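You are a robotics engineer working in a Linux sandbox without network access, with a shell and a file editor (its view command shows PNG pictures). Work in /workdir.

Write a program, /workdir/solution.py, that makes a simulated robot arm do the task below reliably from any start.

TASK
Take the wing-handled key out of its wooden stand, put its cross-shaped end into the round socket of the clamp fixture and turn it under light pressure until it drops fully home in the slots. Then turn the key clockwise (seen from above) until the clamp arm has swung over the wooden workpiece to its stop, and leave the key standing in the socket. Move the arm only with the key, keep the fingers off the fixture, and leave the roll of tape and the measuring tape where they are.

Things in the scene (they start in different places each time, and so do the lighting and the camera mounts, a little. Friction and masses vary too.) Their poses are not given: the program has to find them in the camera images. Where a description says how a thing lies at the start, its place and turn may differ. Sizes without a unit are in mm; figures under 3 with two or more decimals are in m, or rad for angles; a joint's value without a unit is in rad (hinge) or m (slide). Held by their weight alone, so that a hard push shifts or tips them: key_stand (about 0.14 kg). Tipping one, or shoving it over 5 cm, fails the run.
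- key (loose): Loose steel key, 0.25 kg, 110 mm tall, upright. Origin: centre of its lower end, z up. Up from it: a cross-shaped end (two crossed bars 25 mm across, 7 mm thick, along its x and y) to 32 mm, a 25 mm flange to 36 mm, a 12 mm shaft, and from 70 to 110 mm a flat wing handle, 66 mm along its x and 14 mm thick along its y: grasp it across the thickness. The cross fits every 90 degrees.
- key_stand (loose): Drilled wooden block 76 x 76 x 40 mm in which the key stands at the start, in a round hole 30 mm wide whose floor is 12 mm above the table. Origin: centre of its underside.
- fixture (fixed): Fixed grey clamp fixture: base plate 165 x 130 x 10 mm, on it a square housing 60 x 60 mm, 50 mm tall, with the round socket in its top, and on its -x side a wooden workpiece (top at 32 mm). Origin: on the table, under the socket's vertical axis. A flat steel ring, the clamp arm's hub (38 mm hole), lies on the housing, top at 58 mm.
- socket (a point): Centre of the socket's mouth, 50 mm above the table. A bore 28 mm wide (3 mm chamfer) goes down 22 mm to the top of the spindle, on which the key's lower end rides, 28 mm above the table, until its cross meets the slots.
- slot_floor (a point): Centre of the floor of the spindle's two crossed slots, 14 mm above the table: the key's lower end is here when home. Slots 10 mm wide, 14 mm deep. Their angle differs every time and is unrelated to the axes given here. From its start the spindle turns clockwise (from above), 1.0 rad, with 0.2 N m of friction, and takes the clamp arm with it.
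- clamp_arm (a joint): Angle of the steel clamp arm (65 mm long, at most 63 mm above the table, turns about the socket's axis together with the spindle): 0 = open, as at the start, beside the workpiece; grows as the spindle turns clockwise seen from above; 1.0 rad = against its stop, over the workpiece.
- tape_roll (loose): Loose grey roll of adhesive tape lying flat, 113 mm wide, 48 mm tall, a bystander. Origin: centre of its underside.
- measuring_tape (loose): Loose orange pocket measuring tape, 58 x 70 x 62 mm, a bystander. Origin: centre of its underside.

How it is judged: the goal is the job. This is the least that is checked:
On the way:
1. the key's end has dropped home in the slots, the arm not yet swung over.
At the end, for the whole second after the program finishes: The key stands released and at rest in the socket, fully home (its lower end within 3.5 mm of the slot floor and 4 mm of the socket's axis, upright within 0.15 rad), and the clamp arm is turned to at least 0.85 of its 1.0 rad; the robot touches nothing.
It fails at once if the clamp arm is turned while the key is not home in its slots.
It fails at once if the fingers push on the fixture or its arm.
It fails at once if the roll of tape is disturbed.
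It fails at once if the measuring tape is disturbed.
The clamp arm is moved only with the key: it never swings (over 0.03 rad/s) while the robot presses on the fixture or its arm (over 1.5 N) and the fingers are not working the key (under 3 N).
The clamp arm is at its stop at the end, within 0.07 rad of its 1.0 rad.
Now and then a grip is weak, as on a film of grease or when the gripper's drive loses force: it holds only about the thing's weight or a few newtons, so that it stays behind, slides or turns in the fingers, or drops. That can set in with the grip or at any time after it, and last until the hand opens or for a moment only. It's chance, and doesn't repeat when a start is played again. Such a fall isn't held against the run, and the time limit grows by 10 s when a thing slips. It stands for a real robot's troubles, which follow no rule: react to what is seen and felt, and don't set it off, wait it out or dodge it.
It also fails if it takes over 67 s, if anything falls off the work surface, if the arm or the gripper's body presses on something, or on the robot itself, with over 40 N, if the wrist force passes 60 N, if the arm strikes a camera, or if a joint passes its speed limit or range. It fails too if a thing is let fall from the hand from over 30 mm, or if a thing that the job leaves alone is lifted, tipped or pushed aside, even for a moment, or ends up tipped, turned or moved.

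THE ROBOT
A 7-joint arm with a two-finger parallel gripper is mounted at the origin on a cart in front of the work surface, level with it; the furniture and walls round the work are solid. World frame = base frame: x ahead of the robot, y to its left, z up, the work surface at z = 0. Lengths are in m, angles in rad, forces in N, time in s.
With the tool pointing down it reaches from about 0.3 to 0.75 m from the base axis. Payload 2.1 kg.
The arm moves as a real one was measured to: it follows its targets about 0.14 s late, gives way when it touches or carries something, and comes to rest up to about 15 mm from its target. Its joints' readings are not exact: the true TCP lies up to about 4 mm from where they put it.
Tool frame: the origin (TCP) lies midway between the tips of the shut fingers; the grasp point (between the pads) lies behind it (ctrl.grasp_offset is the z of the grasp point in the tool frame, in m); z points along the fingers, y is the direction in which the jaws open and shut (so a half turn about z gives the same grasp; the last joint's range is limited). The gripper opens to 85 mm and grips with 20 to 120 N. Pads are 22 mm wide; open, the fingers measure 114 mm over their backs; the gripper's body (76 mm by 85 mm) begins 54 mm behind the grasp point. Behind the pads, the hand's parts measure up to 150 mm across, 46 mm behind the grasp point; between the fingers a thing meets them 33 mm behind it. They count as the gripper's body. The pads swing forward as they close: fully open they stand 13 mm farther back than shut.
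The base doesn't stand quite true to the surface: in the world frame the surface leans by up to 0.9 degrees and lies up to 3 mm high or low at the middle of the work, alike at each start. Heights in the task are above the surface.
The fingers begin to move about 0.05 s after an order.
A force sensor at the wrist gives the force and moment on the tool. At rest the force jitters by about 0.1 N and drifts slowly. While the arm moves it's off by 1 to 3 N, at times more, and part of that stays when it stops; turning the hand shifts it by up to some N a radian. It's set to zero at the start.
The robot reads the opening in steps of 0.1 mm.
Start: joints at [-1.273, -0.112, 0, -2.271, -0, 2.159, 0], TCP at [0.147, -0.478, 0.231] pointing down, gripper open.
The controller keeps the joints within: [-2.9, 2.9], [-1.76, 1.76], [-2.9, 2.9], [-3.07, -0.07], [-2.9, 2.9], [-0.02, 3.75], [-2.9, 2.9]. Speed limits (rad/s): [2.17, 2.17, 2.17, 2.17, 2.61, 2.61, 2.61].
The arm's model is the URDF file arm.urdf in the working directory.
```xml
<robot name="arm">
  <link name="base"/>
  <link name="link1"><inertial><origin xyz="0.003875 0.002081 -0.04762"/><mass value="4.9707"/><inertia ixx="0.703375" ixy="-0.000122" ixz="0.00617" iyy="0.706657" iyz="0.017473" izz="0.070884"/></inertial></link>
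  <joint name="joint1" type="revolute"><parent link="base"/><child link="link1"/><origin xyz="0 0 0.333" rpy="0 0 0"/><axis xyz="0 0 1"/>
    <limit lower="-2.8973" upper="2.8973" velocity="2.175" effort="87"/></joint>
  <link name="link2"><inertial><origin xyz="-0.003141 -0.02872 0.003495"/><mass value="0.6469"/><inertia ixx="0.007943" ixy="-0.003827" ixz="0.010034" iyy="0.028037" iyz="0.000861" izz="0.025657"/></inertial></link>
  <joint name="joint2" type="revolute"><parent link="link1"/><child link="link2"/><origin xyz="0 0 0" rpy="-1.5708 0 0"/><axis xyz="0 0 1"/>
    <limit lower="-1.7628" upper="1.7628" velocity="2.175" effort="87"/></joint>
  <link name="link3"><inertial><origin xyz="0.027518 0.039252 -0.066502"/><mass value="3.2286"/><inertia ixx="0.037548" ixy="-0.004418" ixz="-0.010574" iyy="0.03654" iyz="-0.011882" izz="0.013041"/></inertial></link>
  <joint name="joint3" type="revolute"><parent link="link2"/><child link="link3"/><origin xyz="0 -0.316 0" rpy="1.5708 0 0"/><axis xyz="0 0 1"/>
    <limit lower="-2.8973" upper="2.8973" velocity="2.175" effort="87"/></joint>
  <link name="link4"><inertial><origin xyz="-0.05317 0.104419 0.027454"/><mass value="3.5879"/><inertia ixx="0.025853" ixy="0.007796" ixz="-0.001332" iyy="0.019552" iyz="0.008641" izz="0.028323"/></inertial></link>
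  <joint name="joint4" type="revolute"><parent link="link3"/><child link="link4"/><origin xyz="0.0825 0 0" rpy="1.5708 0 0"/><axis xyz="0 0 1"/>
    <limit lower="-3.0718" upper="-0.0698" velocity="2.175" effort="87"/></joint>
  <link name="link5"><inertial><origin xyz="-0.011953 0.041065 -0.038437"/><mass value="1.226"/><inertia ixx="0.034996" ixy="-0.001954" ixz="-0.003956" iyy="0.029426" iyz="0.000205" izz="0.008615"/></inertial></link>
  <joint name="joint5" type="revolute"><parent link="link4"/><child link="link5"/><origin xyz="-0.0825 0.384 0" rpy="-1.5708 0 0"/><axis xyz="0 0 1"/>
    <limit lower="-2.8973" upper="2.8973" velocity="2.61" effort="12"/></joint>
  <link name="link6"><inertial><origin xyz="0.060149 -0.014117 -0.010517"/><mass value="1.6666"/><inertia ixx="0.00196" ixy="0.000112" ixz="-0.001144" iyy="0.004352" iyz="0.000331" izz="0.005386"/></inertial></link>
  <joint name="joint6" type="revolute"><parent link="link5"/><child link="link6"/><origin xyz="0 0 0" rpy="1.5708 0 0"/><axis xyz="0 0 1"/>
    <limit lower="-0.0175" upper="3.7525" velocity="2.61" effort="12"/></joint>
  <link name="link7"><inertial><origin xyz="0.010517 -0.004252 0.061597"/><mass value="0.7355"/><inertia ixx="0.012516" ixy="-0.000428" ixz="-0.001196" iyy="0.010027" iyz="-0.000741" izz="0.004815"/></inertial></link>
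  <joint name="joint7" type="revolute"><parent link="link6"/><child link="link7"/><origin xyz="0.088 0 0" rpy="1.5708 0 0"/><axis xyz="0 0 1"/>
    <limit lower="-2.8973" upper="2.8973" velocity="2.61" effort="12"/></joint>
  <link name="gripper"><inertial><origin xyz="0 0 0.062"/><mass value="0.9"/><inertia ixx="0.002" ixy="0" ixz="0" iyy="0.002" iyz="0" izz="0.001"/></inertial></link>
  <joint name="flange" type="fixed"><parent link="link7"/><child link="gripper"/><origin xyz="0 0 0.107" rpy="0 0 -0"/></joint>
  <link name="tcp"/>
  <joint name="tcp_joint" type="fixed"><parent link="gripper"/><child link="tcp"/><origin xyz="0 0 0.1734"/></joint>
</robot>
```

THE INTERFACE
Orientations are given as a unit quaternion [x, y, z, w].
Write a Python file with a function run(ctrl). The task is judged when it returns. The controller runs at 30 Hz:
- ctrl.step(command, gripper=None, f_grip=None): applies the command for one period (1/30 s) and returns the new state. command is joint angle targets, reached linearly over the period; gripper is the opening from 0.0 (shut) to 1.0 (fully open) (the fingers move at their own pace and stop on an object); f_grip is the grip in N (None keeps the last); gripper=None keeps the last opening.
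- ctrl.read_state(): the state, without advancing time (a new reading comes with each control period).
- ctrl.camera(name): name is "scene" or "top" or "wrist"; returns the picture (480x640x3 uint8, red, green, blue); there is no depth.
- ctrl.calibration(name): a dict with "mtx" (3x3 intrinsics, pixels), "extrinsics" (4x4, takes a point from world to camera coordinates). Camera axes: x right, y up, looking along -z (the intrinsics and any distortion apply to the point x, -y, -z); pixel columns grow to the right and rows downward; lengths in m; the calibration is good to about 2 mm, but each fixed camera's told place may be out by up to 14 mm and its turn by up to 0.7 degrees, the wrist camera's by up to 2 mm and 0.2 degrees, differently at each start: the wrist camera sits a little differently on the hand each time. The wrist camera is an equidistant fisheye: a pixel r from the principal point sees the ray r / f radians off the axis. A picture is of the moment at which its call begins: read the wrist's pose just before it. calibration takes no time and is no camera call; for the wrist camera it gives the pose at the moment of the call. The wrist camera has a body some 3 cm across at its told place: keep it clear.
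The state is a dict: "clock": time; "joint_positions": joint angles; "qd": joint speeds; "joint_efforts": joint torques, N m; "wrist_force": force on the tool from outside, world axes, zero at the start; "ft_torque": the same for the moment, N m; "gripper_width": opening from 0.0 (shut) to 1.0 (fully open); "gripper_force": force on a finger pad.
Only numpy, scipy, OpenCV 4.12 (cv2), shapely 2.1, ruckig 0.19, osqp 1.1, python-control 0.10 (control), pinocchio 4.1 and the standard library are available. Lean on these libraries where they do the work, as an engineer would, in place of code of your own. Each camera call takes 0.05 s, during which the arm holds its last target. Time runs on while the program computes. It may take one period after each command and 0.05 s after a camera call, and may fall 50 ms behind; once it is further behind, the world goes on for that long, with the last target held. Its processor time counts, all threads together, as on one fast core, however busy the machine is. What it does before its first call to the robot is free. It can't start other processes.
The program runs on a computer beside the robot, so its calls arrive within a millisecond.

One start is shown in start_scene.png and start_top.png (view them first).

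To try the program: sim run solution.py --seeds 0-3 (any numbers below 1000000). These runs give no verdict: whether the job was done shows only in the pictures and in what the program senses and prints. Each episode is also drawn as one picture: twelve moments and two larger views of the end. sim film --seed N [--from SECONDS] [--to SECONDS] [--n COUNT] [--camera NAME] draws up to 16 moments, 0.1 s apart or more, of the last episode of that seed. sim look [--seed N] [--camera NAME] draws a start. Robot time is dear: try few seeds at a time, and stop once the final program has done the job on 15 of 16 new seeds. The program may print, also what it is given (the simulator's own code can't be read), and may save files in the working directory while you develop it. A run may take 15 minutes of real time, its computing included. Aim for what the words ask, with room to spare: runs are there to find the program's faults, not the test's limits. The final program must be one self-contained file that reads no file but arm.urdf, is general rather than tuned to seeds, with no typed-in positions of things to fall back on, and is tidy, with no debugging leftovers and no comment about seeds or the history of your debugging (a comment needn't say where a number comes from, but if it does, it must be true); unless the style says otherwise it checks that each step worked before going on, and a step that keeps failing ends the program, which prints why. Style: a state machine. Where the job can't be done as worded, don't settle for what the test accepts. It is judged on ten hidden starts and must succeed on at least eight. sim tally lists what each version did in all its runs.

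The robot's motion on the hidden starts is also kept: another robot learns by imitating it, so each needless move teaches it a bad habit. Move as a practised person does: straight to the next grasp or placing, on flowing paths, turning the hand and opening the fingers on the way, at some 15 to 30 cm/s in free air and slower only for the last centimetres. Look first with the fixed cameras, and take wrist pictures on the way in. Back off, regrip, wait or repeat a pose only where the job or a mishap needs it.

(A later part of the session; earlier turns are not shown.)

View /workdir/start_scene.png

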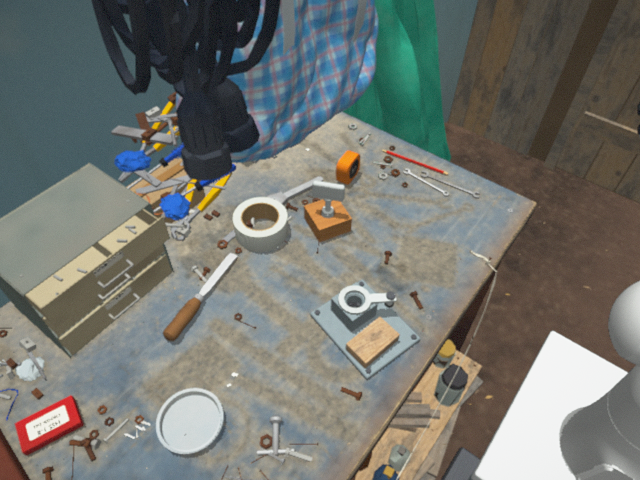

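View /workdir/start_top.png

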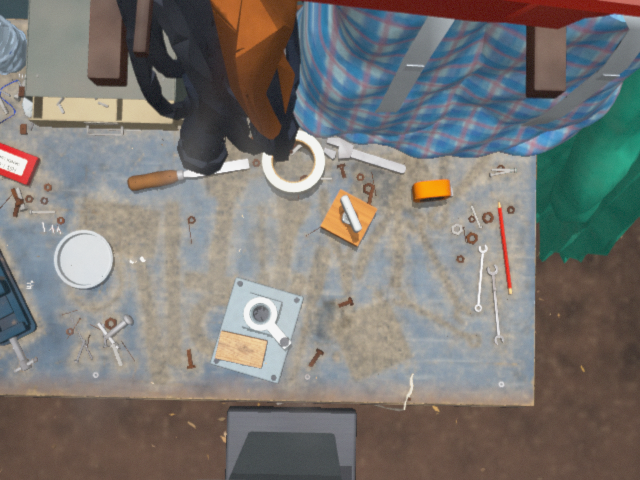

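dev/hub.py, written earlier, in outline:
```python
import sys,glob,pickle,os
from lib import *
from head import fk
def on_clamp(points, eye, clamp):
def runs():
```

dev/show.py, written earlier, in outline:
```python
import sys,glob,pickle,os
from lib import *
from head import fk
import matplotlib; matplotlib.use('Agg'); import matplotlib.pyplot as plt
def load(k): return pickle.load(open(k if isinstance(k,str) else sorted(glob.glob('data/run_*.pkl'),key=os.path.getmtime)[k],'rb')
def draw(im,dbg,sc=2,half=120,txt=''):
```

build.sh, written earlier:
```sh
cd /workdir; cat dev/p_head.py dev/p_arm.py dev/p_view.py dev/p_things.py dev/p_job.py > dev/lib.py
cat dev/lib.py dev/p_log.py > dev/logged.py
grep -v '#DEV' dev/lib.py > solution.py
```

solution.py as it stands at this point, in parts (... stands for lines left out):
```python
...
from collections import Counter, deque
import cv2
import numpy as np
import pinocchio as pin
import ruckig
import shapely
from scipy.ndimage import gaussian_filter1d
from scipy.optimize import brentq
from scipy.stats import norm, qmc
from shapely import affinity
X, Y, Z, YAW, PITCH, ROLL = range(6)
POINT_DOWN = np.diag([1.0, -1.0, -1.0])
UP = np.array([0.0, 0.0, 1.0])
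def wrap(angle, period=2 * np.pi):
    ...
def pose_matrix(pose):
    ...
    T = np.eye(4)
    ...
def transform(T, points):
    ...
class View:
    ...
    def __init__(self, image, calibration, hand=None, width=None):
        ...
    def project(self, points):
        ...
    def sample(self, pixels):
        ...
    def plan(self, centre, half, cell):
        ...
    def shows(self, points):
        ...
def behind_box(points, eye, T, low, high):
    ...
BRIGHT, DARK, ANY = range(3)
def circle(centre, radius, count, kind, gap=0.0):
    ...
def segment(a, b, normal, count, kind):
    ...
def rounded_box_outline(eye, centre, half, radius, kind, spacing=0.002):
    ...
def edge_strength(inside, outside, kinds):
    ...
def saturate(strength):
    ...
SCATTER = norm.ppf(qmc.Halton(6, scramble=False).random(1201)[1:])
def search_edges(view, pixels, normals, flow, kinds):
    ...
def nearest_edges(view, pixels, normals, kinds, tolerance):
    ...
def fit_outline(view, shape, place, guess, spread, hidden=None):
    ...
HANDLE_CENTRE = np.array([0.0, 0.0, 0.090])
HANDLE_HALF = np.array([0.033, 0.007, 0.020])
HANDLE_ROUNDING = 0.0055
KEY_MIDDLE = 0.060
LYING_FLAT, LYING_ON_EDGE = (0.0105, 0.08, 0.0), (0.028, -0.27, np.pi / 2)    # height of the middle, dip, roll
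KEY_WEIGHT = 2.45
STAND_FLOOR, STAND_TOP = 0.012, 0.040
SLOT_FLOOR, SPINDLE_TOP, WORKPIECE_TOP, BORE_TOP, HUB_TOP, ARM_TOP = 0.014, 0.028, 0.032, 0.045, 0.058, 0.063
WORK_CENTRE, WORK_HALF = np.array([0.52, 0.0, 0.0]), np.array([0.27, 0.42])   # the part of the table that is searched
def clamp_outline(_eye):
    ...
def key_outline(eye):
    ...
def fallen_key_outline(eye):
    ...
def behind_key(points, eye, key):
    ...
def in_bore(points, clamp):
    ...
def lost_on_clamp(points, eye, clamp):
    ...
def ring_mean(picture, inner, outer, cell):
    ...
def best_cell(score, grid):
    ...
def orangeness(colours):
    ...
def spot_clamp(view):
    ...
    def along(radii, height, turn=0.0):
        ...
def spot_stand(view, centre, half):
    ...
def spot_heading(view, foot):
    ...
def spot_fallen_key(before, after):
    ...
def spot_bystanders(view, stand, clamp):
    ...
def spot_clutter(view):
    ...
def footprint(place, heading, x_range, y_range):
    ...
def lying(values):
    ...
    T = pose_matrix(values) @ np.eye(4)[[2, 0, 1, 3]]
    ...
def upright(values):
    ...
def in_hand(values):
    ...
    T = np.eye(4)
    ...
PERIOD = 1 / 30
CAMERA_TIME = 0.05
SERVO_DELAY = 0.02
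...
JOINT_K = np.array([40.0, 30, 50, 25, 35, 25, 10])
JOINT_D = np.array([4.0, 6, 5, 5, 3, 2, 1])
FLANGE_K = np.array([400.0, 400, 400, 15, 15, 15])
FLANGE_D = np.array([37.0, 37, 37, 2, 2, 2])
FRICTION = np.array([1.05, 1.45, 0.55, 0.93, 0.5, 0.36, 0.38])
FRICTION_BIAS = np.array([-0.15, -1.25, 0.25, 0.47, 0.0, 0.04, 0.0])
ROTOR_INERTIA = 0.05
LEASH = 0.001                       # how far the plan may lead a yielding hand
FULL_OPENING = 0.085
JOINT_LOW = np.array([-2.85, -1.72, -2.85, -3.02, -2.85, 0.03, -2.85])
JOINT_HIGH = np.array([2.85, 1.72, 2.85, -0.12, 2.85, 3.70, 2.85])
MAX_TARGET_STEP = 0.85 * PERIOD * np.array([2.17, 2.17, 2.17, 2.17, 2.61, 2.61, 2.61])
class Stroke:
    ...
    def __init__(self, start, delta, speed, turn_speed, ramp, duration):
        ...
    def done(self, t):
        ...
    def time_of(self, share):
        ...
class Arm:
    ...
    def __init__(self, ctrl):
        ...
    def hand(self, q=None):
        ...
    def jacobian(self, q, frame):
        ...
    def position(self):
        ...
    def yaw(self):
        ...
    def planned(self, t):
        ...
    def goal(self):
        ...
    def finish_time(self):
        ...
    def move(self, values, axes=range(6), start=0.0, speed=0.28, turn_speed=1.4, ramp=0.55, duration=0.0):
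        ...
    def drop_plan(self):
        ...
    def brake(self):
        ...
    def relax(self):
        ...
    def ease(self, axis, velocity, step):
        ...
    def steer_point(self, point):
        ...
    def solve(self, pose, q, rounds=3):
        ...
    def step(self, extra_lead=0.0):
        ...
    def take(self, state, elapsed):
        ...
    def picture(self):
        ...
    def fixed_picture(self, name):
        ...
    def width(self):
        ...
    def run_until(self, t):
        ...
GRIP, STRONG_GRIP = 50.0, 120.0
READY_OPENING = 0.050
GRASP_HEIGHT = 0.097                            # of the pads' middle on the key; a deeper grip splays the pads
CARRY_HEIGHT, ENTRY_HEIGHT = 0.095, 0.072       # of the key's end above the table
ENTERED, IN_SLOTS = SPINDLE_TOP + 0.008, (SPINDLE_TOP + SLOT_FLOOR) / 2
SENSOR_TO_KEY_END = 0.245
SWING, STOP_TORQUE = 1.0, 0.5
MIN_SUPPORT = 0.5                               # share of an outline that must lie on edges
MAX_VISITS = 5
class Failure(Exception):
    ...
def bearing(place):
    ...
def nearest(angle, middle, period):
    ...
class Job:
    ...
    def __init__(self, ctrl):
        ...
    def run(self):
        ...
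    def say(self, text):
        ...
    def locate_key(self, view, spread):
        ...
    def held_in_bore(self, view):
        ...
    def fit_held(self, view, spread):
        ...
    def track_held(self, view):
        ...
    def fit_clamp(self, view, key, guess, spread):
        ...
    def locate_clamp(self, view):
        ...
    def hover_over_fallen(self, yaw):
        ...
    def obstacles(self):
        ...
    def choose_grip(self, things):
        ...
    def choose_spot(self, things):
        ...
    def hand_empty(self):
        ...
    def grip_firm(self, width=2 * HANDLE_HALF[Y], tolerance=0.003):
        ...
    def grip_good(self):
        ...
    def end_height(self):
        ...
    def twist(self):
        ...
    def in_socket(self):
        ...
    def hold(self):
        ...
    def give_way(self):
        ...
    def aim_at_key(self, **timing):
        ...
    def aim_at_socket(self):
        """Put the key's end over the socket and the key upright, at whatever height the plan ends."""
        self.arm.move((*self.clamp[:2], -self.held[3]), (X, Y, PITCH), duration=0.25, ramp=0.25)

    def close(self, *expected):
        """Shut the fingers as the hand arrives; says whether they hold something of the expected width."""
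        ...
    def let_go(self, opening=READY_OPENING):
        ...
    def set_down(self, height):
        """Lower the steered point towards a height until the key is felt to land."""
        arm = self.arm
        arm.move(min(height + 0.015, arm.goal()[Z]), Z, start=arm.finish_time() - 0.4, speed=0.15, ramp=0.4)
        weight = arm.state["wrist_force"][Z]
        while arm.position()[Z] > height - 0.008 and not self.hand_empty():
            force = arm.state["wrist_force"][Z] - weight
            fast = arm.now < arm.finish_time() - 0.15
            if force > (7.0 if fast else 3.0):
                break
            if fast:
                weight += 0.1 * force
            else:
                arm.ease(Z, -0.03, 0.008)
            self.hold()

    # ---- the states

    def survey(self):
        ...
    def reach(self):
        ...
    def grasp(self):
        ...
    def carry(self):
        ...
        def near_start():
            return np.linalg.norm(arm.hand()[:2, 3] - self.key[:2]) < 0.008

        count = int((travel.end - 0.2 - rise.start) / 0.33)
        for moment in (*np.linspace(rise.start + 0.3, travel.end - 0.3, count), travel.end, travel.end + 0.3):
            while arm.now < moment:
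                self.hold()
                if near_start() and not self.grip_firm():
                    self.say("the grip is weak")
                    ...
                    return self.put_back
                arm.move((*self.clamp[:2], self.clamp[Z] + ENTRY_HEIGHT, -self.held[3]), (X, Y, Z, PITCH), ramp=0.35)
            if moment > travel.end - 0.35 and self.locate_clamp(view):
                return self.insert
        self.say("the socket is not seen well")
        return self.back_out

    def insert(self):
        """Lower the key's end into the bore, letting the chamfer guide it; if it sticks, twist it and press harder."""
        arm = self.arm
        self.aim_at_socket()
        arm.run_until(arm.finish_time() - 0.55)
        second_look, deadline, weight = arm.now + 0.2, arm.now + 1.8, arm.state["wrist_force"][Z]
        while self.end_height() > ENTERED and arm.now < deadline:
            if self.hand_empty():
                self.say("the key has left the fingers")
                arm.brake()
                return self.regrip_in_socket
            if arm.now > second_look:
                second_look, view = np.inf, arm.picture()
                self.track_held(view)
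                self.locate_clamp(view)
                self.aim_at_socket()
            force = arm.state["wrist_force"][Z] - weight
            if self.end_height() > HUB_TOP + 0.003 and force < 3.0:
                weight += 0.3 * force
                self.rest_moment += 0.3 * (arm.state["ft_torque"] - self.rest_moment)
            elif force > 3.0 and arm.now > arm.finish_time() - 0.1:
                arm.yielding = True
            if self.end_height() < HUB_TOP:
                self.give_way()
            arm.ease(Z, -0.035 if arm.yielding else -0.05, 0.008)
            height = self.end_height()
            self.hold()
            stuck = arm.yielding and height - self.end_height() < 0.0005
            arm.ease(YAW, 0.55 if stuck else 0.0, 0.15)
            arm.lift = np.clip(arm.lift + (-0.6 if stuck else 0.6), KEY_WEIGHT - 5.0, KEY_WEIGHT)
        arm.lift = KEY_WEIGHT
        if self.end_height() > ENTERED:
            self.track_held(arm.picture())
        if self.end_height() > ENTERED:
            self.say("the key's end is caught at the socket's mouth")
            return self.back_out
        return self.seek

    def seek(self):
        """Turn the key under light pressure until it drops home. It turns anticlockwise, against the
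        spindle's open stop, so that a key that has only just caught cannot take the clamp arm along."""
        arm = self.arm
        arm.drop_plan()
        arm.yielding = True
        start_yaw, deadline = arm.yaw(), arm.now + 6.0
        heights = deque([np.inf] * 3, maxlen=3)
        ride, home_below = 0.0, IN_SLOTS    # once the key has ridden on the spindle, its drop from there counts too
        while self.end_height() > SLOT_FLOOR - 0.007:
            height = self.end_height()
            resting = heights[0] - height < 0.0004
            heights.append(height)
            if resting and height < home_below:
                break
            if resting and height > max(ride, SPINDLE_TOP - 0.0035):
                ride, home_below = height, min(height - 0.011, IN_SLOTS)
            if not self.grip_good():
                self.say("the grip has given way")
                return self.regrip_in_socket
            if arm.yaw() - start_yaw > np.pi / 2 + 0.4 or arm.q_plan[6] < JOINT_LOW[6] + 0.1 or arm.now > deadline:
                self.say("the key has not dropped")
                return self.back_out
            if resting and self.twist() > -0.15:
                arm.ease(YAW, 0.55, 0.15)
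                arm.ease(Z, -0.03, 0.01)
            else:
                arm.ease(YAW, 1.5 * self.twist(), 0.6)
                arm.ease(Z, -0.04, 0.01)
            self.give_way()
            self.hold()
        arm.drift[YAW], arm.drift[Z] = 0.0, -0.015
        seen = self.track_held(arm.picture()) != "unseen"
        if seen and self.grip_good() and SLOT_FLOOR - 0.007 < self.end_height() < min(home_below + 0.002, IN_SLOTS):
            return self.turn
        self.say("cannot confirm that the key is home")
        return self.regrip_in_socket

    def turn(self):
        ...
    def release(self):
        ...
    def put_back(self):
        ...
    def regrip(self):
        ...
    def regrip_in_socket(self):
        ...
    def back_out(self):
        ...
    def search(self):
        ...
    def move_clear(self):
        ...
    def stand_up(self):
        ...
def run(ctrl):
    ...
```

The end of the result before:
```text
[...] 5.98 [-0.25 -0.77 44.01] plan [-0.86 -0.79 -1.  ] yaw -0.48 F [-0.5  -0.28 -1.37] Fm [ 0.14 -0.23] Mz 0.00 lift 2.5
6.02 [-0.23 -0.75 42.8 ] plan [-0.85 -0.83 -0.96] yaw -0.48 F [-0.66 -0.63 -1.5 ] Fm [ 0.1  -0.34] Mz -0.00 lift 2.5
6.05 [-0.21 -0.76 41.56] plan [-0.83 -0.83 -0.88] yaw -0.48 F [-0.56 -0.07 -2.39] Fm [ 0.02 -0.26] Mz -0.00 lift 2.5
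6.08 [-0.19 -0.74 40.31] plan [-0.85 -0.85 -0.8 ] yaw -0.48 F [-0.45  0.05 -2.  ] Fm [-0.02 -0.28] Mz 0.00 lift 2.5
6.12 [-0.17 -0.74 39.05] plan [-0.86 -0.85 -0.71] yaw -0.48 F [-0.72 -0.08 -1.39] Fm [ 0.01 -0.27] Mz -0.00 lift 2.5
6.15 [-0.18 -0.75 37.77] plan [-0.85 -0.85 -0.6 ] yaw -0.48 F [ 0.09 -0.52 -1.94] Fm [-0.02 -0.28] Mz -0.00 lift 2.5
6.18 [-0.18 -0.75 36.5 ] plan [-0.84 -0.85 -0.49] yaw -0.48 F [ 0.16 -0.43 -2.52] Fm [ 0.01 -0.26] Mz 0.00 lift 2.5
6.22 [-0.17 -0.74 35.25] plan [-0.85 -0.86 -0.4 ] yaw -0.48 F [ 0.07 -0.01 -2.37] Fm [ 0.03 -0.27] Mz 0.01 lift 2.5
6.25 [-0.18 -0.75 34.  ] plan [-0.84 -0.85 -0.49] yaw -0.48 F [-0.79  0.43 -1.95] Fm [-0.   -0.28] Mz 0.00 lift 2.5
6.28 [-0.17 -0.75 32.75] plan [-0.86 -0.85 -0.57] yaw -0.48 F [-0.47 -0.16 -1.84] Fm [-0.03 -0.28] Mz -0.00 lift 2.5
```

```bash
cd /workdir && cat > dev/frames.py <<'E'
from hub import *
d=pickle.load(open('data/run_217853439.pkl','rb'))
im=cv2.imread('pics/part_2_1008.png')[...,::-1]
v0,_=view(d,9)
held=[f for f in d['fits'] if len(f[2])==5][0][4][0]
print('held replay',held)
for k,dy in ((1,0),(2,0),(4,0),(5,0),(6,0),(7,0),(8,0),(9,.4),(10,.4),(11,.4),(12,.55)):
    a=cv2.resize(im[225*(k//4):225*(k//4+1),300*(k%4):300*(k%4+1)],(640,480),interpolation=cv2.INTER_CUBIC)
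    a=np.clip(a.astype(float)*2,0,255).astype(np.uint8)
    v=View(a,dict(mtx=v0.mtx,extrinsics=v0.extrinsics),v0.hand,v0.width)
    h,s,_=fit_outline(v,key_outline,lambda x:v.hand@in_hand(x),held,(0.001,0.0012,0.0025,0.008,0.008))
    key=v.hand@in_hand(held); best=None
    for z in np.arange(0,.045,.008):
        r=fit_outline(v,clamp_outline,upright,np.r_[key[:2,3],key[2,3]-.075+z+.003,4.59-dy],(.003,.003,.005,.08),lambda p:behind_key(p,v.eye,key))
        if best is None or r[1]>best[1]: best=r
    print('%.1f'%(4.5+.6*k),'held',1e3*(h-held),'%.2f'%s,'end rel socket',1e3*(key[:3,3]-best[0][:3]),'%.2f'%best[1])
E
python3 dev/frames.py
```

```text
held replay [ 0.0002  0.0006 -0.0113 -0.0013 -0.0034]
5.1 held [-2.517  -0.6884  3.1676  5.2989  5.0083] 0.29 end rel socket [ 1.4833  1.0065 72.4629] 0.12
5.7 held [-2.1455 -0.3061  1.5636 -0.3074  9.5104] 0.30 end rel socket [-3.5167 -4.891  30.8494] 0.20
6.9 held [-0.1377 -2.9267  0.9384  2.4554  3.463 ] 0.39 end rel socket [ 0.3811  6.287  67.5405] 0.25
7.5 held [ 0.3658 -4.3413  2.6589  0.7867 -5.6438] 0.50 end rel socket [-1.8822  6.8477 61.7506] 0.22
8.1 held [-0.0103 -3.026   0.9194  3.1507  3.25  ] 0.39 end rel socket [-5.945   0.6799 36.6325] 0.27
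8.7 held [-0.0103 -3.026   0.9194  3.1507  3.25  ] 0.39 end rel socket [-5.945   0.6799 36.6325] 0.27
9.3 held [-0.4626  0.4273  0.5653  0.5521 -0.3624] 0.18 end rel socket [-8.0467  1.6692 59.1559] 0.24
9.9 held [-1.2617 -2.9092  1.972  -2.427   6.0906] 0.33 end rel socket [-5.1878  5.3513 71.3434] 0.24
10.5 held [-0.114  -3.6021  0.6015  3.4164  9.6168] 0.42 end rel socket [-1.5743  0.9155 26.8061] 0.23
11.1 held [ 0.2986 -1.0217 -0.1313  2.2426  2.1947] 0.30 end rel socket [-0.0146  5.9525 59.3214] 0.24
11.7 held [ 0.5279 -2.9592 -0.1588  1.5761  6.3317] 0.37 end rel socket [-3.1175  6.1333 51.6519] 0.25
```

```bash
cd /workdir && sim film --seed 1008 --from 5.5 --to 7.0 --n 16 --camera wrist && python3 - <<'E'
import cv2,numpy as np,glob,os,sys
sys.path.insert(0,'dev')
from show import *
old=cv2.imread('pics/part_2_1008.png'); new=cv2.imread(sorted(glob.glob('pics/part_*_1008.png'),key=os.path.getmtime)[-1])
print(old.shape,new.shape)
d=load('data/run_218182124.pkl');L=d['log'];t=[l[1]['clock'] for l in L];P=np.array([transform(fk(l[1]['joint_positions']),l[4])-(.4624,.1528,.002) for l in L])*1e3
def fr(im,k): return im[225*(k//4):225*(k//4+1),300*(k%4):300*(k%4+1)]
def dots(a):
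    g=cv2.resize(a,None,fx=8,fy=8,interpolation=cv2.INTER_CUBIC).astype(np.float32); out=[]
    for (x,y),r in (((115,125),4),((168,103),3)):
        m=g.mean(-1); s=cv2.GaussianBlur(m,(0,0),4*r)-cv2.GaussianBlur(m,(0,0),2.5*r)
        w=s[(y-6)*8:(y+6)*8,(x-6)*8:(x+6)*8]; j,i=np.unravel_index(w.argmax(),w.shape); out.append((x-6+i/8,y-6+j/8))
    return np.array(out)
for k in (5,6,7): p=dots(fr(old,k)); print('first run %.1f'%(4.5+.6*k),p.ravel(),np.linalg.norm(p[0]-p[1]))
for k in range(1,8): p=dots(fr(new,k)); print('replay %.1f'%(5.5+.1*k),np.round([np.interp(5.5+.1*k,t,P[:,i]) for i in range(3)],1),p.ravel(),np.linalg.norm(p[0]-p[1]))
E
```

```text
picture: /workdir/pics/part_5_1008.png
(900, 1200, 3) (900, 1200, 3)
first run 7.5 [118.375 124.375 168.125 103.5  ] 53.9520910160116
first run 8.1 [117.25  124.125 167.625 103.125] 54.576923923944264
first run 8.7 [117.25  124.125 167.625 103.125] 54.576923923944264
replay 5.6 [-2.6 -1.5 56.5] [120.875 124.5   169.    104.5  ] 52.11540679108242
replay 5.7 [-1.6 -1.2 52.6] [120.875 119.    169.    104.5  ] 50.261969967362006
replay 5.8 [-0.7 -0.9 49.7] [120.875 119.    169.    104.375] 50.2981734260798
replay 5.9 [-0.5 -0.8 46.9] [120.875 119.125 169.125 104.625] 50.381668293140116
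replay 6.0 [-0.2 -0.8 43.4] [120.875 119.25  169.5   104.75 ] 50.74091667480989
replay 6.1 [-0.2 -0.7 39.7] [119.625 120.375 169.625 105.125] 52.273917970628524
replay 6.2 [-0.2 -0.7 35.9] [119.25  120.75  169.875 105.375] 52.90823423626988
```

```bash
cd /workdir && python3 - <<'E'
import cv2,numpy as np,glob,os
old=cv2.imread('pics/part_2_1008.png'); new=cv2.imread('pics/part_5_1008.png')
def fr(im,k,txt):
    a=im[225*(k//4):225*(k//4+1),300*(k%4):300*(k%4+1)][85:145,105:185]
    a=cv2.resize(np.clip(a.astype(float)*2,0,255).astype(np.uint8),None,fx=7,fy=7,interpolation=cv2.INTER_CUBIC)
    for x in range(0,560,70): cv2.line(a,(x,0),(x,420),(0,255,255),1)
    for y in range(0,420,70): cv2.line(a,(0,y),(560,y),(0,255,255),1)
    cv2.putText(a,txt,(4,20),0,.7,(0,0,255),2);return a
cv2.imwrite('dev/c.png',np.vstack([np.hstack([fr(old,5,'first 7.5'),fr(old,6,'first 8.1'),fr(old,7,'first 8.7')]),np.hstack([fr(new,3,'replay 49.7mm'),fr(new,5,'replay 43.4'),fr(new,7,'replay 35.9')])]))
E
```

View /workdir/dev/c.png

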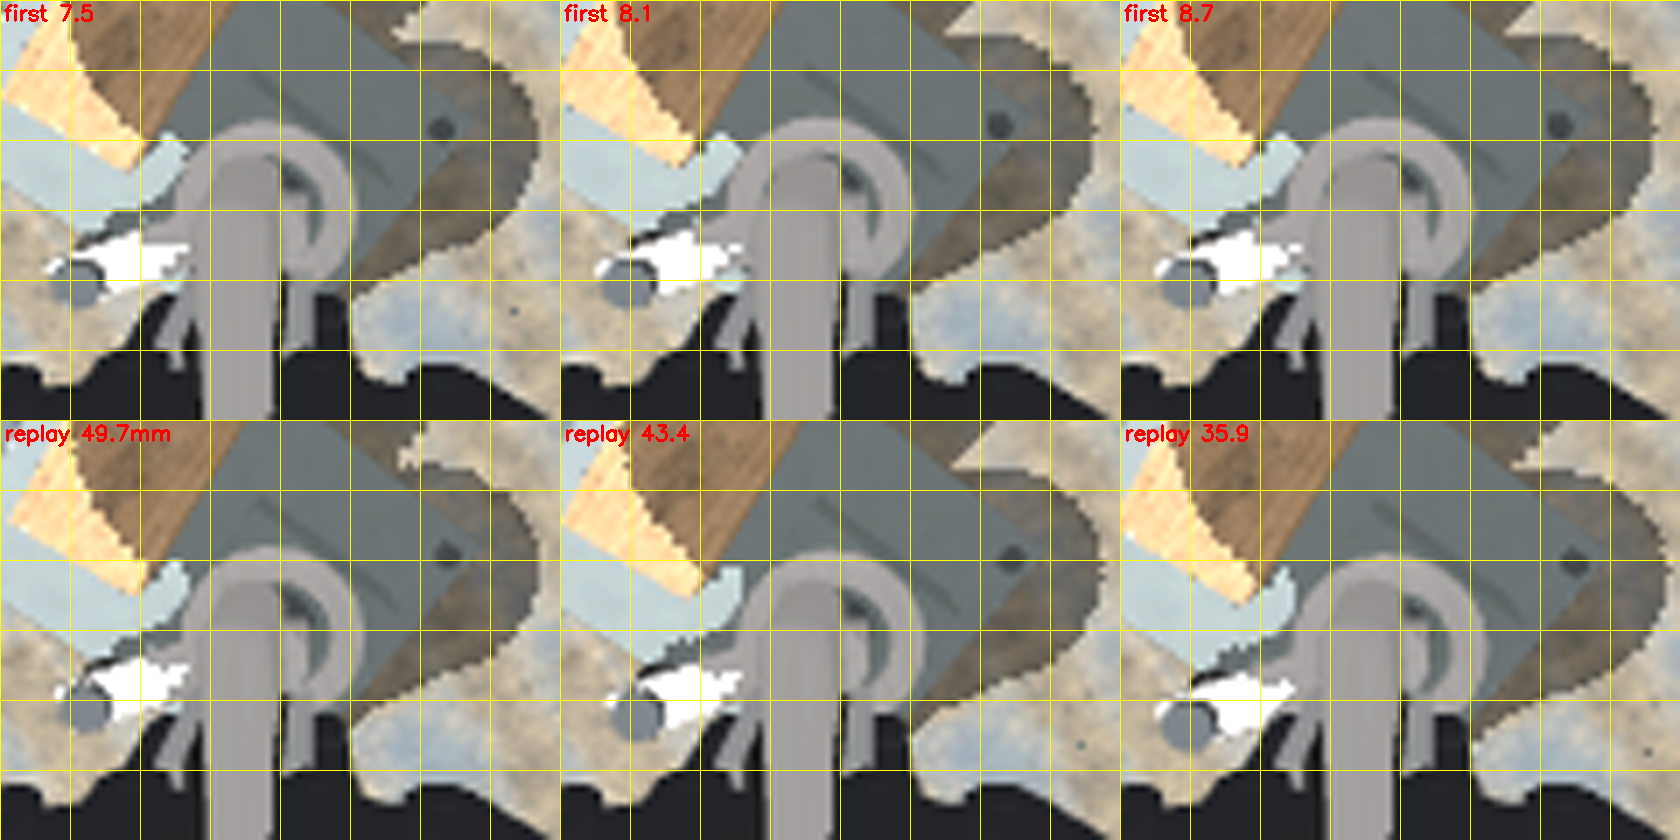

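```bash
cd /workdir && cat > dev/lip.py <<'E'
from hub import *
np.set_printoptions(precision=1,suppress=True,linewidth=200,sign=' ')
for fn,d,_ in runs():
    L=d['log']
    if len(L[0])<6: continue
    t=np.array([l[1]['clock'] for l in L]);H=[fk(l[1]['joint_positions']) for l in L]
    P=np.array([transform(h,l[4]) for h,l in zip(H,L)]);F=np.array([l[1]['wrist_force'] for l in L]);R=np.array([l[3][:3] for l in L])
    cl=[(d['pics'][f[0]][3]['clock'],f[4][0]) for f in d['fits'] if f[1]=='clamp_outline' and d['pics'][f[0]][0]=='wrist' and f[4][1]>.5]
    c0=cl[0][1]; h=P[:,2]-c0[2]; near=np.linalg.norm(P[:,:2]-c0[:2],axis=1)<.02
    i=np.where(near&(h<.054)&(t>cl[0][0]))[0]
    if not len(i): continue
    i=i[0]; c=[c for tt,c in cl if tt<t[i]][-1]; h=P[:,2]-c[2]
    u=c[:2]/np.linalg.norm(c[:2]);B=np.array([u,[-u[1],u[0]]])
    j=i
    while j<min(i+40,len(h)-1) and h[j]>.038: j+=1
    f=F[i:j,2]-F[i-4:i,2].mean(); k=i+np.argmax(f>3) if f.max()>3 else None
    k51=i+np.argmin(np.abs(h[i:j]-.0512))
    print(fn[-10:-4],'at 51:',1e3*B@(P[k51,:2]-c[:2]),'plan',1e3*B@(R[k51,:2]-c[:2]),'end:',1e3*B@(P[j,:2]-c[:2]),'n',j-i,'peak %.1f'%f.max(),'' if k is None else 'TOUCH h %.1f'%(1e3*h[k]), 'r %.2f'%np.linalg.norm(c[:2]))
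E
python3 dev/lip.py
```

```text
571945 at 51: [ 0.9 -0.2] plan [-0.  0.] end: [-0.4 -0.2] n 40 peak 6.3 TOUCH h 53.5 r 0.60
591346 at 51: [ 0.2 -0.6] plan [-0.  0.] end: [ 0.  -0.5] n 12 peak 1.7  r 0.50
760352 at 51: [ 0.7 -0.1] plan [-0.  0.] end: [ 0.1 -0.1] n 10 peak 1.7  r 0.60
763469 at 51: [ 0.4 -0.3] plan [-0.  0.] end: [-0.3 -0.3] n 11 peak 0.9  r 0.47
763513 at 51: [ 0.4  0.3] plan [-0.  0.] end: [-0.2  0.3] n 9 peak 1.8  r 0.51
765290 at 51: [ 0.3  0.6] plan [-0.  0.] end: [-0.2  0.6] n 10 peak 1.2  r 0.51
781406 at 51: [-0.8 -0.4] plan [-0.   0.1] end: [-0.3 -0.3] n 10 peak -0.1  r 0.50
785891 at 51: [ 0.3  0.4] plan [ 0.  0.] end: [-0.1  0.4] n 11 peak 1.8  r 0.54
888626 at 51: [ 0.6 -0.1] plan [-0.  0.] end: [ 0.1 -0.1] n 11 peak 1.5  r 0.64
889387 at 51: [-0.5  0.3] plan [-0.1  0. ] end: [-0.1  0.3] n 10 peak 1.4  r 0.57
893669 at 51: [ 0.5  0.3] plan [-0.  0.] end: [-0.   0.3] n 11 peak 0.8  r 0.60
901914 at 51: [-0.5 -1.2] plan [ 0.2 -1.4] end: [ 0.2 -0. ] n 10 peak 3.0 TOUCH h 49.0 r 0.51
913821 at 51: [-0.3 -0.3] plan [-0.1  0. ] end: [-0.4 -0.3] n 11 peak 1.0  r 0.47
918452 at 51: [ 0.2  0.3] plan [-0. -0.] end: [ 0.   0.3] n 11 peak 1.2  r 0.47
919072 at 51: [ 0.3  0.4] plan [-0.  0.] end: [ 0.1  0.4] n 11 peak 1.2  r 0.49
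926501 at 51: [-0.4 -0.1] plan [-0.2  0.2] end: [-0.  -0.1] n 11 peak 0.7  r 0.64
359585 at 51: [ 0.3  0.6] plan [ 0.2  0.5] end: [-0.   0.3] n 11 peak 1.3  r 0.60
560655 at 51: [ 0.5  0.2] plan [ 0.  0.] end: [ 0.2  0.3] n 11 peak 0.8  r 0.56
564752 at 51: [ 0.2  0.5] plan [-0.  0.] end: [-0.3  0.5] n 11 peak 0.2  r 0.44
568229 at 51: [-0.  -0.7] plan [-0.  -0.2] end: [-0.2 -0.6] n 11 peak 0.4  r 0.48
680979 at 51: [ 0.4  0.2] plan [-0.  0.] end: [-0.1  0.2] n 12 peak 0.6  r 0.56
735857 at 51: [-0.2 -0.5] plan [-0.  0.] end: [-0.  -0.5] n 10 peak 1.5  r 0.50
765762 at 51: [-0.4 -0.6] plan [-0.2  0. ] end: [ 3.5 -0.5] n 32 peak 34.8 TOUCH h 43.9 r 0.57
803669 at 51: [ 0.8 -1.5] plan [ 0.2 -0.4] end: [-0.4 -0.6] n 10 peak 1.9  r 0.57
840874 at 51: [-0.3 -1.5] plan [ 0.6 -1.3] end: [-0.3 -0.7] n 10 peak 0.0  r 0.53
863949 at 51: [ 0.2 -0.3] plan [ 0.2 -0. ] end: [-0.8 -0.2] n 9 peak 4.1 TOUCH h 46.7 r 0.45
893765 at 51: [ 1.2 -0.8] plan [-0.1  0. ] end: [ 3.2 -0.7] n 40 peak 15.7 TOUCH h 51.2 r 0.55
369396 at 51: [-0.1 -0.4] plan [-0.  0.] end: [-0.4 -0.4] n 11 peak 1.4  r 0.52
372012 at 51: [-0.8 -1.1] plan [-0.  0.] end: [-0.1 -0.8] n 10 peak 1.0  r 0.45
374703 at 51: [ 0.7 -0.3] plan [-0.  0.] end: [-0.1 -0.2] n 11 peak 1.0  r 0.51
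385786 at 51: [ 0.9  0.1] plan [ 0.2  0.2] end: [ 0.1  0. ] n 11 peak 0.7  r 0.64
392989 at 51: [-0.2 -0.4] plan [-0.1 -0.1] end: [-0.4 -0.4] n 10 peak 1.5  r 0.52
398597 at 51: [ 0.6  0.2] plan [-0.  0.] end: [ 0.   0.2] n 11 peak 1.5  r 0.61
518850 at 51: [ 0.7  0.6] plan [ 0.  0.] end: [ 0.3  0.1] n 11 peak 0.5  r 0.60
563504 at 51: [-0.7 -1.9] plan [-0.6 -1. ] end: [-0.5 -0.2] n 11 peak 1.3  r 0.50
591395 at 51: [ 0.3 -0.5] plan [-0.2  0. ] end: [-0.4 -0.4] n 11 peak 1.0  r 0.59
631517 at 51: [ 0.2 -1. ] plan [ 0.1 -0.2] end: [ 3.6 -0.6] n 40 peak 30.9 TOUCH h 47.0 r 0.54
853439 at 51: [ 0.7 -0.1] plan [-0.  0.] end: [ 0.1 -0.1] n 11 peak 1.0  r 0.49
139814 at 51: [ 0.6 -0.3] plan [-0. -0.] end: [ 5.3 -0.4] n 40 peak 11.3 TOUCH h 49.4 r 0.49
182124 at 51: [ 0.7  0.2] plan [-0.  0.] end: [ 2.   0.2] n 16 peak 8.6 TOUCH h 50.1 r 0.48
```

```bash
cd /workdir && python3 - <<'E'
def sub(fn,a,b):
    s=open(fn).read(); assert s.count(a)==1,(fn,a,s.count(a)); open(fn,'w').write(s.replace(a,b))
J='dev/p_job.py'
sub(J,'''guide it; if it sticks, twist it and press harder."""''','''guide it."""''')
sub(J,'''            height = self.end_height()
            self.hold()
            stuck = arm.yielding and height - self.end_height() < 0.0005
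            arm.ease(YAW, 0.55 if stuck else 0.0, 0.15)
            arm.lift = np.clip(arm.lift + (-0.6 if stuck else 0.6), KEY_WEIGHT - 5.0, KEY_WEIGHT)
        arm.lift = KEY_WEIGHT
''','''            self.hold()
            if self.end_height() < reached - 0.002:
                reached, deadline = self.end_height(), arm.now + 0.45
''')
sub(J,'''        second_look, deadline, weight = arm.now + 0.2, arm.now + 1.8, arm.state["wrist_force"][Z]
''','''        second_look, weight = arm.now + 0.2, arm.state["wrist_force"][Z]
        reached, deadline = self.end_height(), arm.now + 0.8
''')
sub(J,'''        """Put the key's end over the socket and the key upright, at whatever height the plan ends."""
        self.arm.move((*self.clamp[:2], -self.held[3]), (X, Y, PITCH), duration=0.25, ramp=0.25)
''','''        """Put the key's end over the socket and the key upright, at whatever height the plan ends.
        The aim is a little short, because the arm gives way outwards when the key touches the rim."""
        aim = self.clamp[:2] * (1 - 0.0005 / np.linalg.norm(self.clamp[:2]))
        self.arm.move((*aim, -self.held[3]), (X, Y, PITCH), duration=0.25, ramp=0.25)
''')
E
sh dev/build.sh; awk 'length>120' solution.py; grep -n "def insert" -A36 solution.py
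(cat dev/lib.py; echo 'INJ=("none",0,0,0,(0.003,0.001))'; cat dev/p_inj.py dev/p_log.py) > dev/injD.py
(cat dev/lib.py; echo 'INJ=("insert",0.45,5,0.018)'; cat dev/p_inj.py dev/p_log.py) > dev/injC.py
(cat dev/lib.py; echo 'INJ=("seek",0.3,99,0.0145)'; cat dev/p_inj.py dev/p_log.py) > dev/injA.py
sim run dev/injD.py --seeds 1005 | grep -v '^       '; sim run dev/injC.py --seeds 1008| grep -v '^       '; sim run dev/injA.py --seeds 1008; python3 dev/lip.py | tail -3
```

```text
922:    def insert(self):
923-        """Lower the key's end into the bore, letting the chamfer guide it."""
924-        arm = self.arm
925-        self.aim_at_socket()
926-        arm.run_until(arm.finish_time() - 0.55)
927-        second_look, weight = arm.now + 0.2, arm.state["wrist_force"][Z]
928-        reached, deadline = self.end_height(), arm.now + 0.8
929-        while self.end_height() > ENTERED and arm.now < deadline:
930-            if self.hand_empty():
931-                self.say("the key has left the fingers")
932-                arm.brake()
933-                return self.regrip_in_socket
934-            if arm.now > second_look:
935-                second_look, view = np.inf, arm.picture()
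936-                self.track_held(view)
937-                self.locate_clamp(view)
938-                self.aim_at_socket()
939-            force = arm.state["wrist_force"][Z] - weight
940-            if self.end_height() > HUB_TOP + 0.003 and force < 3.0:
941-                weight += 0.3 * force
942-                self.rest_moment += 0.3 * (arm.state["ft_torque"] - self.rest_moment)
943-            elif force > 3.0 and arm.now > arm.finish_time() - 0.1:
944-                arm.yielding = True
945-            if self.end_height() < HUB_TOP:
946-                self.give_way()
947-            arm.ease(Z, -0.035 if arm.yielding else -0.05, 0.008)
948-            self.hold()
949-            if self.end_height() < reached - 0.002:
950-                reached, deadline = self.end_height(), arm.now + 0.45
951-        if self.end_height() > ENTERED:
952-            self.track_held(arm.picture())
953-        if self.end_height() > ENTERED:
954-            self.say("the key's end is caught at the socket's mouth")
955-            return self.back_out
956-        return self.seek
957-
958-    def seek(self):
seed 1005: ran (12.21 s, 0.19 s of it while the program computed)
  peaks (forces smoothed over 0.04 s; joint_speed as a share of its limit): {'wrist_N': 7.86, 'joint_speed': 0.4}
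  printed:
      0.0 s  survey
      0.1 s  reach
      3.4 s  grasp
      4.3 s  carry
      6.5 s  insert
      7.3 s  seek
      8.0 s  turn
      9.8 s  release
     10.9 s  clamp arm at 1.00 rad, key's end 14 mm above the table
     10.9 s  done: the key stands home in the socket and the clamp arm is at its stop
    /workdir/data/run_218423737.pkl
seed 1005 drawn, picture: /workdir/pics/film_86_1005.png
1 run
seed 1008: ran (15.59 s, 0.09 s of it while the program computed)
  peaks (forces smoothed over 0.04 s; joint_speed as a share of its limit): {'wrist_N': 11.57, 'joint_speed': 0.38}
  printed:
      0.0 s  survey
      0.1 s  reach
      2.4 s  grasp
      3.2 s  carry
      5.2 s  insert
      6.5 s  the key's end is caught at the socket's mouth
      6.5 s  back_out
      7.7 s  the key has moved in the fingers by 16 mm and 0.02 rad
      7.7 s  back_out
      9.1 s  insert
      9.4 s  the key has moved in the fingers by 3 mm and 0.03 rad
     10.0 s  seek
     10.0 s  the grip has given way
     10.0 s  regrip_in_socket
     10.0 s  regrip
     10.3 s  grasp
     11.3 s  seek
     11.5 s  turn
     13.2 s  release
     14.3 s  clamp arm at 0.99 rad, key's end 16 mm above the table
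     14.3 s  done: the key stands home in the socket and the clamp arm is at its stop
    /workdir/data/run_218472425.pkl
seed 1008 drawn, picture: /workdir/pics/film_87_1008.png
1 run
seed 1008: ran (13.57 s, 0.11 s of it while the program computed)
  peaks (forces smoothed over 0.04 s; joint_speed as a share of its limit): {'wrist_N': 9.09, 'joint_speed': 0.38}
  printed:
      0.0 s  survey
      0.1 s  reach
       key [ 0.4187 -0.1455  0.0174 -0.889 ] 0.9285714285714286 [0.0002 0.0001 0.0009 0.0044] [0.0007 0.0005 0.0054 0.0186]
       key [ 0.419  -0.146   0.0172 -0.89  ] 0.8296296296296296 [0.0001 0.0002 0.0006 0.004 ] [ 0.0002 -0.0005 -0.0001 -0.001 ]
      2.4 s  grasp
       grasp [-0.0002  0.0006 -0.0115  0.      0.    ] [ 0.0002  0.0006 -0.0113 -0.0016 -0.0035] 0.8850574712643678
      3.2 s  carry
       held [-0.      0.      0.     -0.0003 -0.0001] 0.9080459770114943
       held [ 0.     -0.      0.0001 -0.0011 -0.0002] 0.896551724137931
       held [ 0.0001 -0.      0.0001 -0.0001 -0.0005] 0.9310344827586207
       held [ 0.0001 -0.      0.0002 -0.0006 -0.0004] 0.9310344827586207
       held [ 0.0001 -0.      0.0002  0.0003 -0.0005] 0.6436781609195402
            [ 0.0002  0.      0.0004  0.0001 -0.0006] 0.6551724137931034
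       clamp [0.4622 0.1528 0.0031 4.5876] 0.7787610619469026 [0.0002 0.0002 0.001  0.0054] [-0.0014 -0.0002 -0.0021  0.0044]
      5.2 s  insert
       held [ 0.0001  0.      0.0001  0.     -0.0007] 0.7701149425287356
            [ 0.0001  0.      0.0002  0.0001 -0.001 ] 0.7701149425287356
       clamp [0.4624 0.1528 0.0021 4.5923] 0.7717391304347826 [0.0002 0.0002 0.001  0.0057] [ 0.0001 -0.0001 -0.001   0.0046]
      6.1 s  seek
      6.5 s  the grip has given way
      6.5 s  regrip_in_socket
      6.5 s  regrip
       key [ 0.4625  0.154   0.0294 -0.4236] 0.8615384615384616 [0.0007 0.0004 0.0011 0.0056] [0.0002 0.0012 0.0033 0.0298]
      6.8 s  grasp
       grasp [-0.0005 -0.0002 -0.0114  0.      0.    ] [-0.0007  0.0006 -0.0114  0.0005  0.0007] 0.7575757575757576
      7.4 s  seek
       seek 0.027355727655860626 0.7481873118914594 0.013263918431729126
       held [-0.     -0.      0.0001  0.0001  0.0002] 0.7931034482758621
            [-0.     -0.      0.0003  0.0001  0.0008] 0.7666666666666667
      9.4 s  turn
       turn 1.0313764956714315 1.1413408863508674
     11.2 s  release
       key [ 0.4631  0.1528  0.0166 -0.7617] 0.821917808219178 [0.0005 0.0007 0.0015 0.0067] [ 0.001  -0.0001  0.0012  0.0642]
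        [0.4624 0.153  0.0015 3.5936] 0.7272727272727273 [0.0002 0.0002 0.0009 0.0055]
     12.3 s  clamp arm at 1.00 rad, key's end 14 mm above the table
     12.3 s  done: the key stands home in the socket and the clamp arm is at its stop
    /workdir/data/run_218519268.pkl
seed 1008 drawn, picture: /workdir/pics/film_88_1008.png
1 run
423737 at 51: [-1.9 -0.5] plan [-0.1 -0.9] end: [-1.6 -0.9] n 12 peak 0.8  r 0.57
472425 at 51: [ 0.4 -0.1] plan [-0.5 -0. ] end: [ 3.5 -0.1] n 40 peak 38.0 TOUCH h 48.9 r 0.49
519268 at 51: [ 0.2 -0.1] plan [-0.5  0. ] end: [ 0.1 -0.2] n 11 peak 1.7  r 0.49
```

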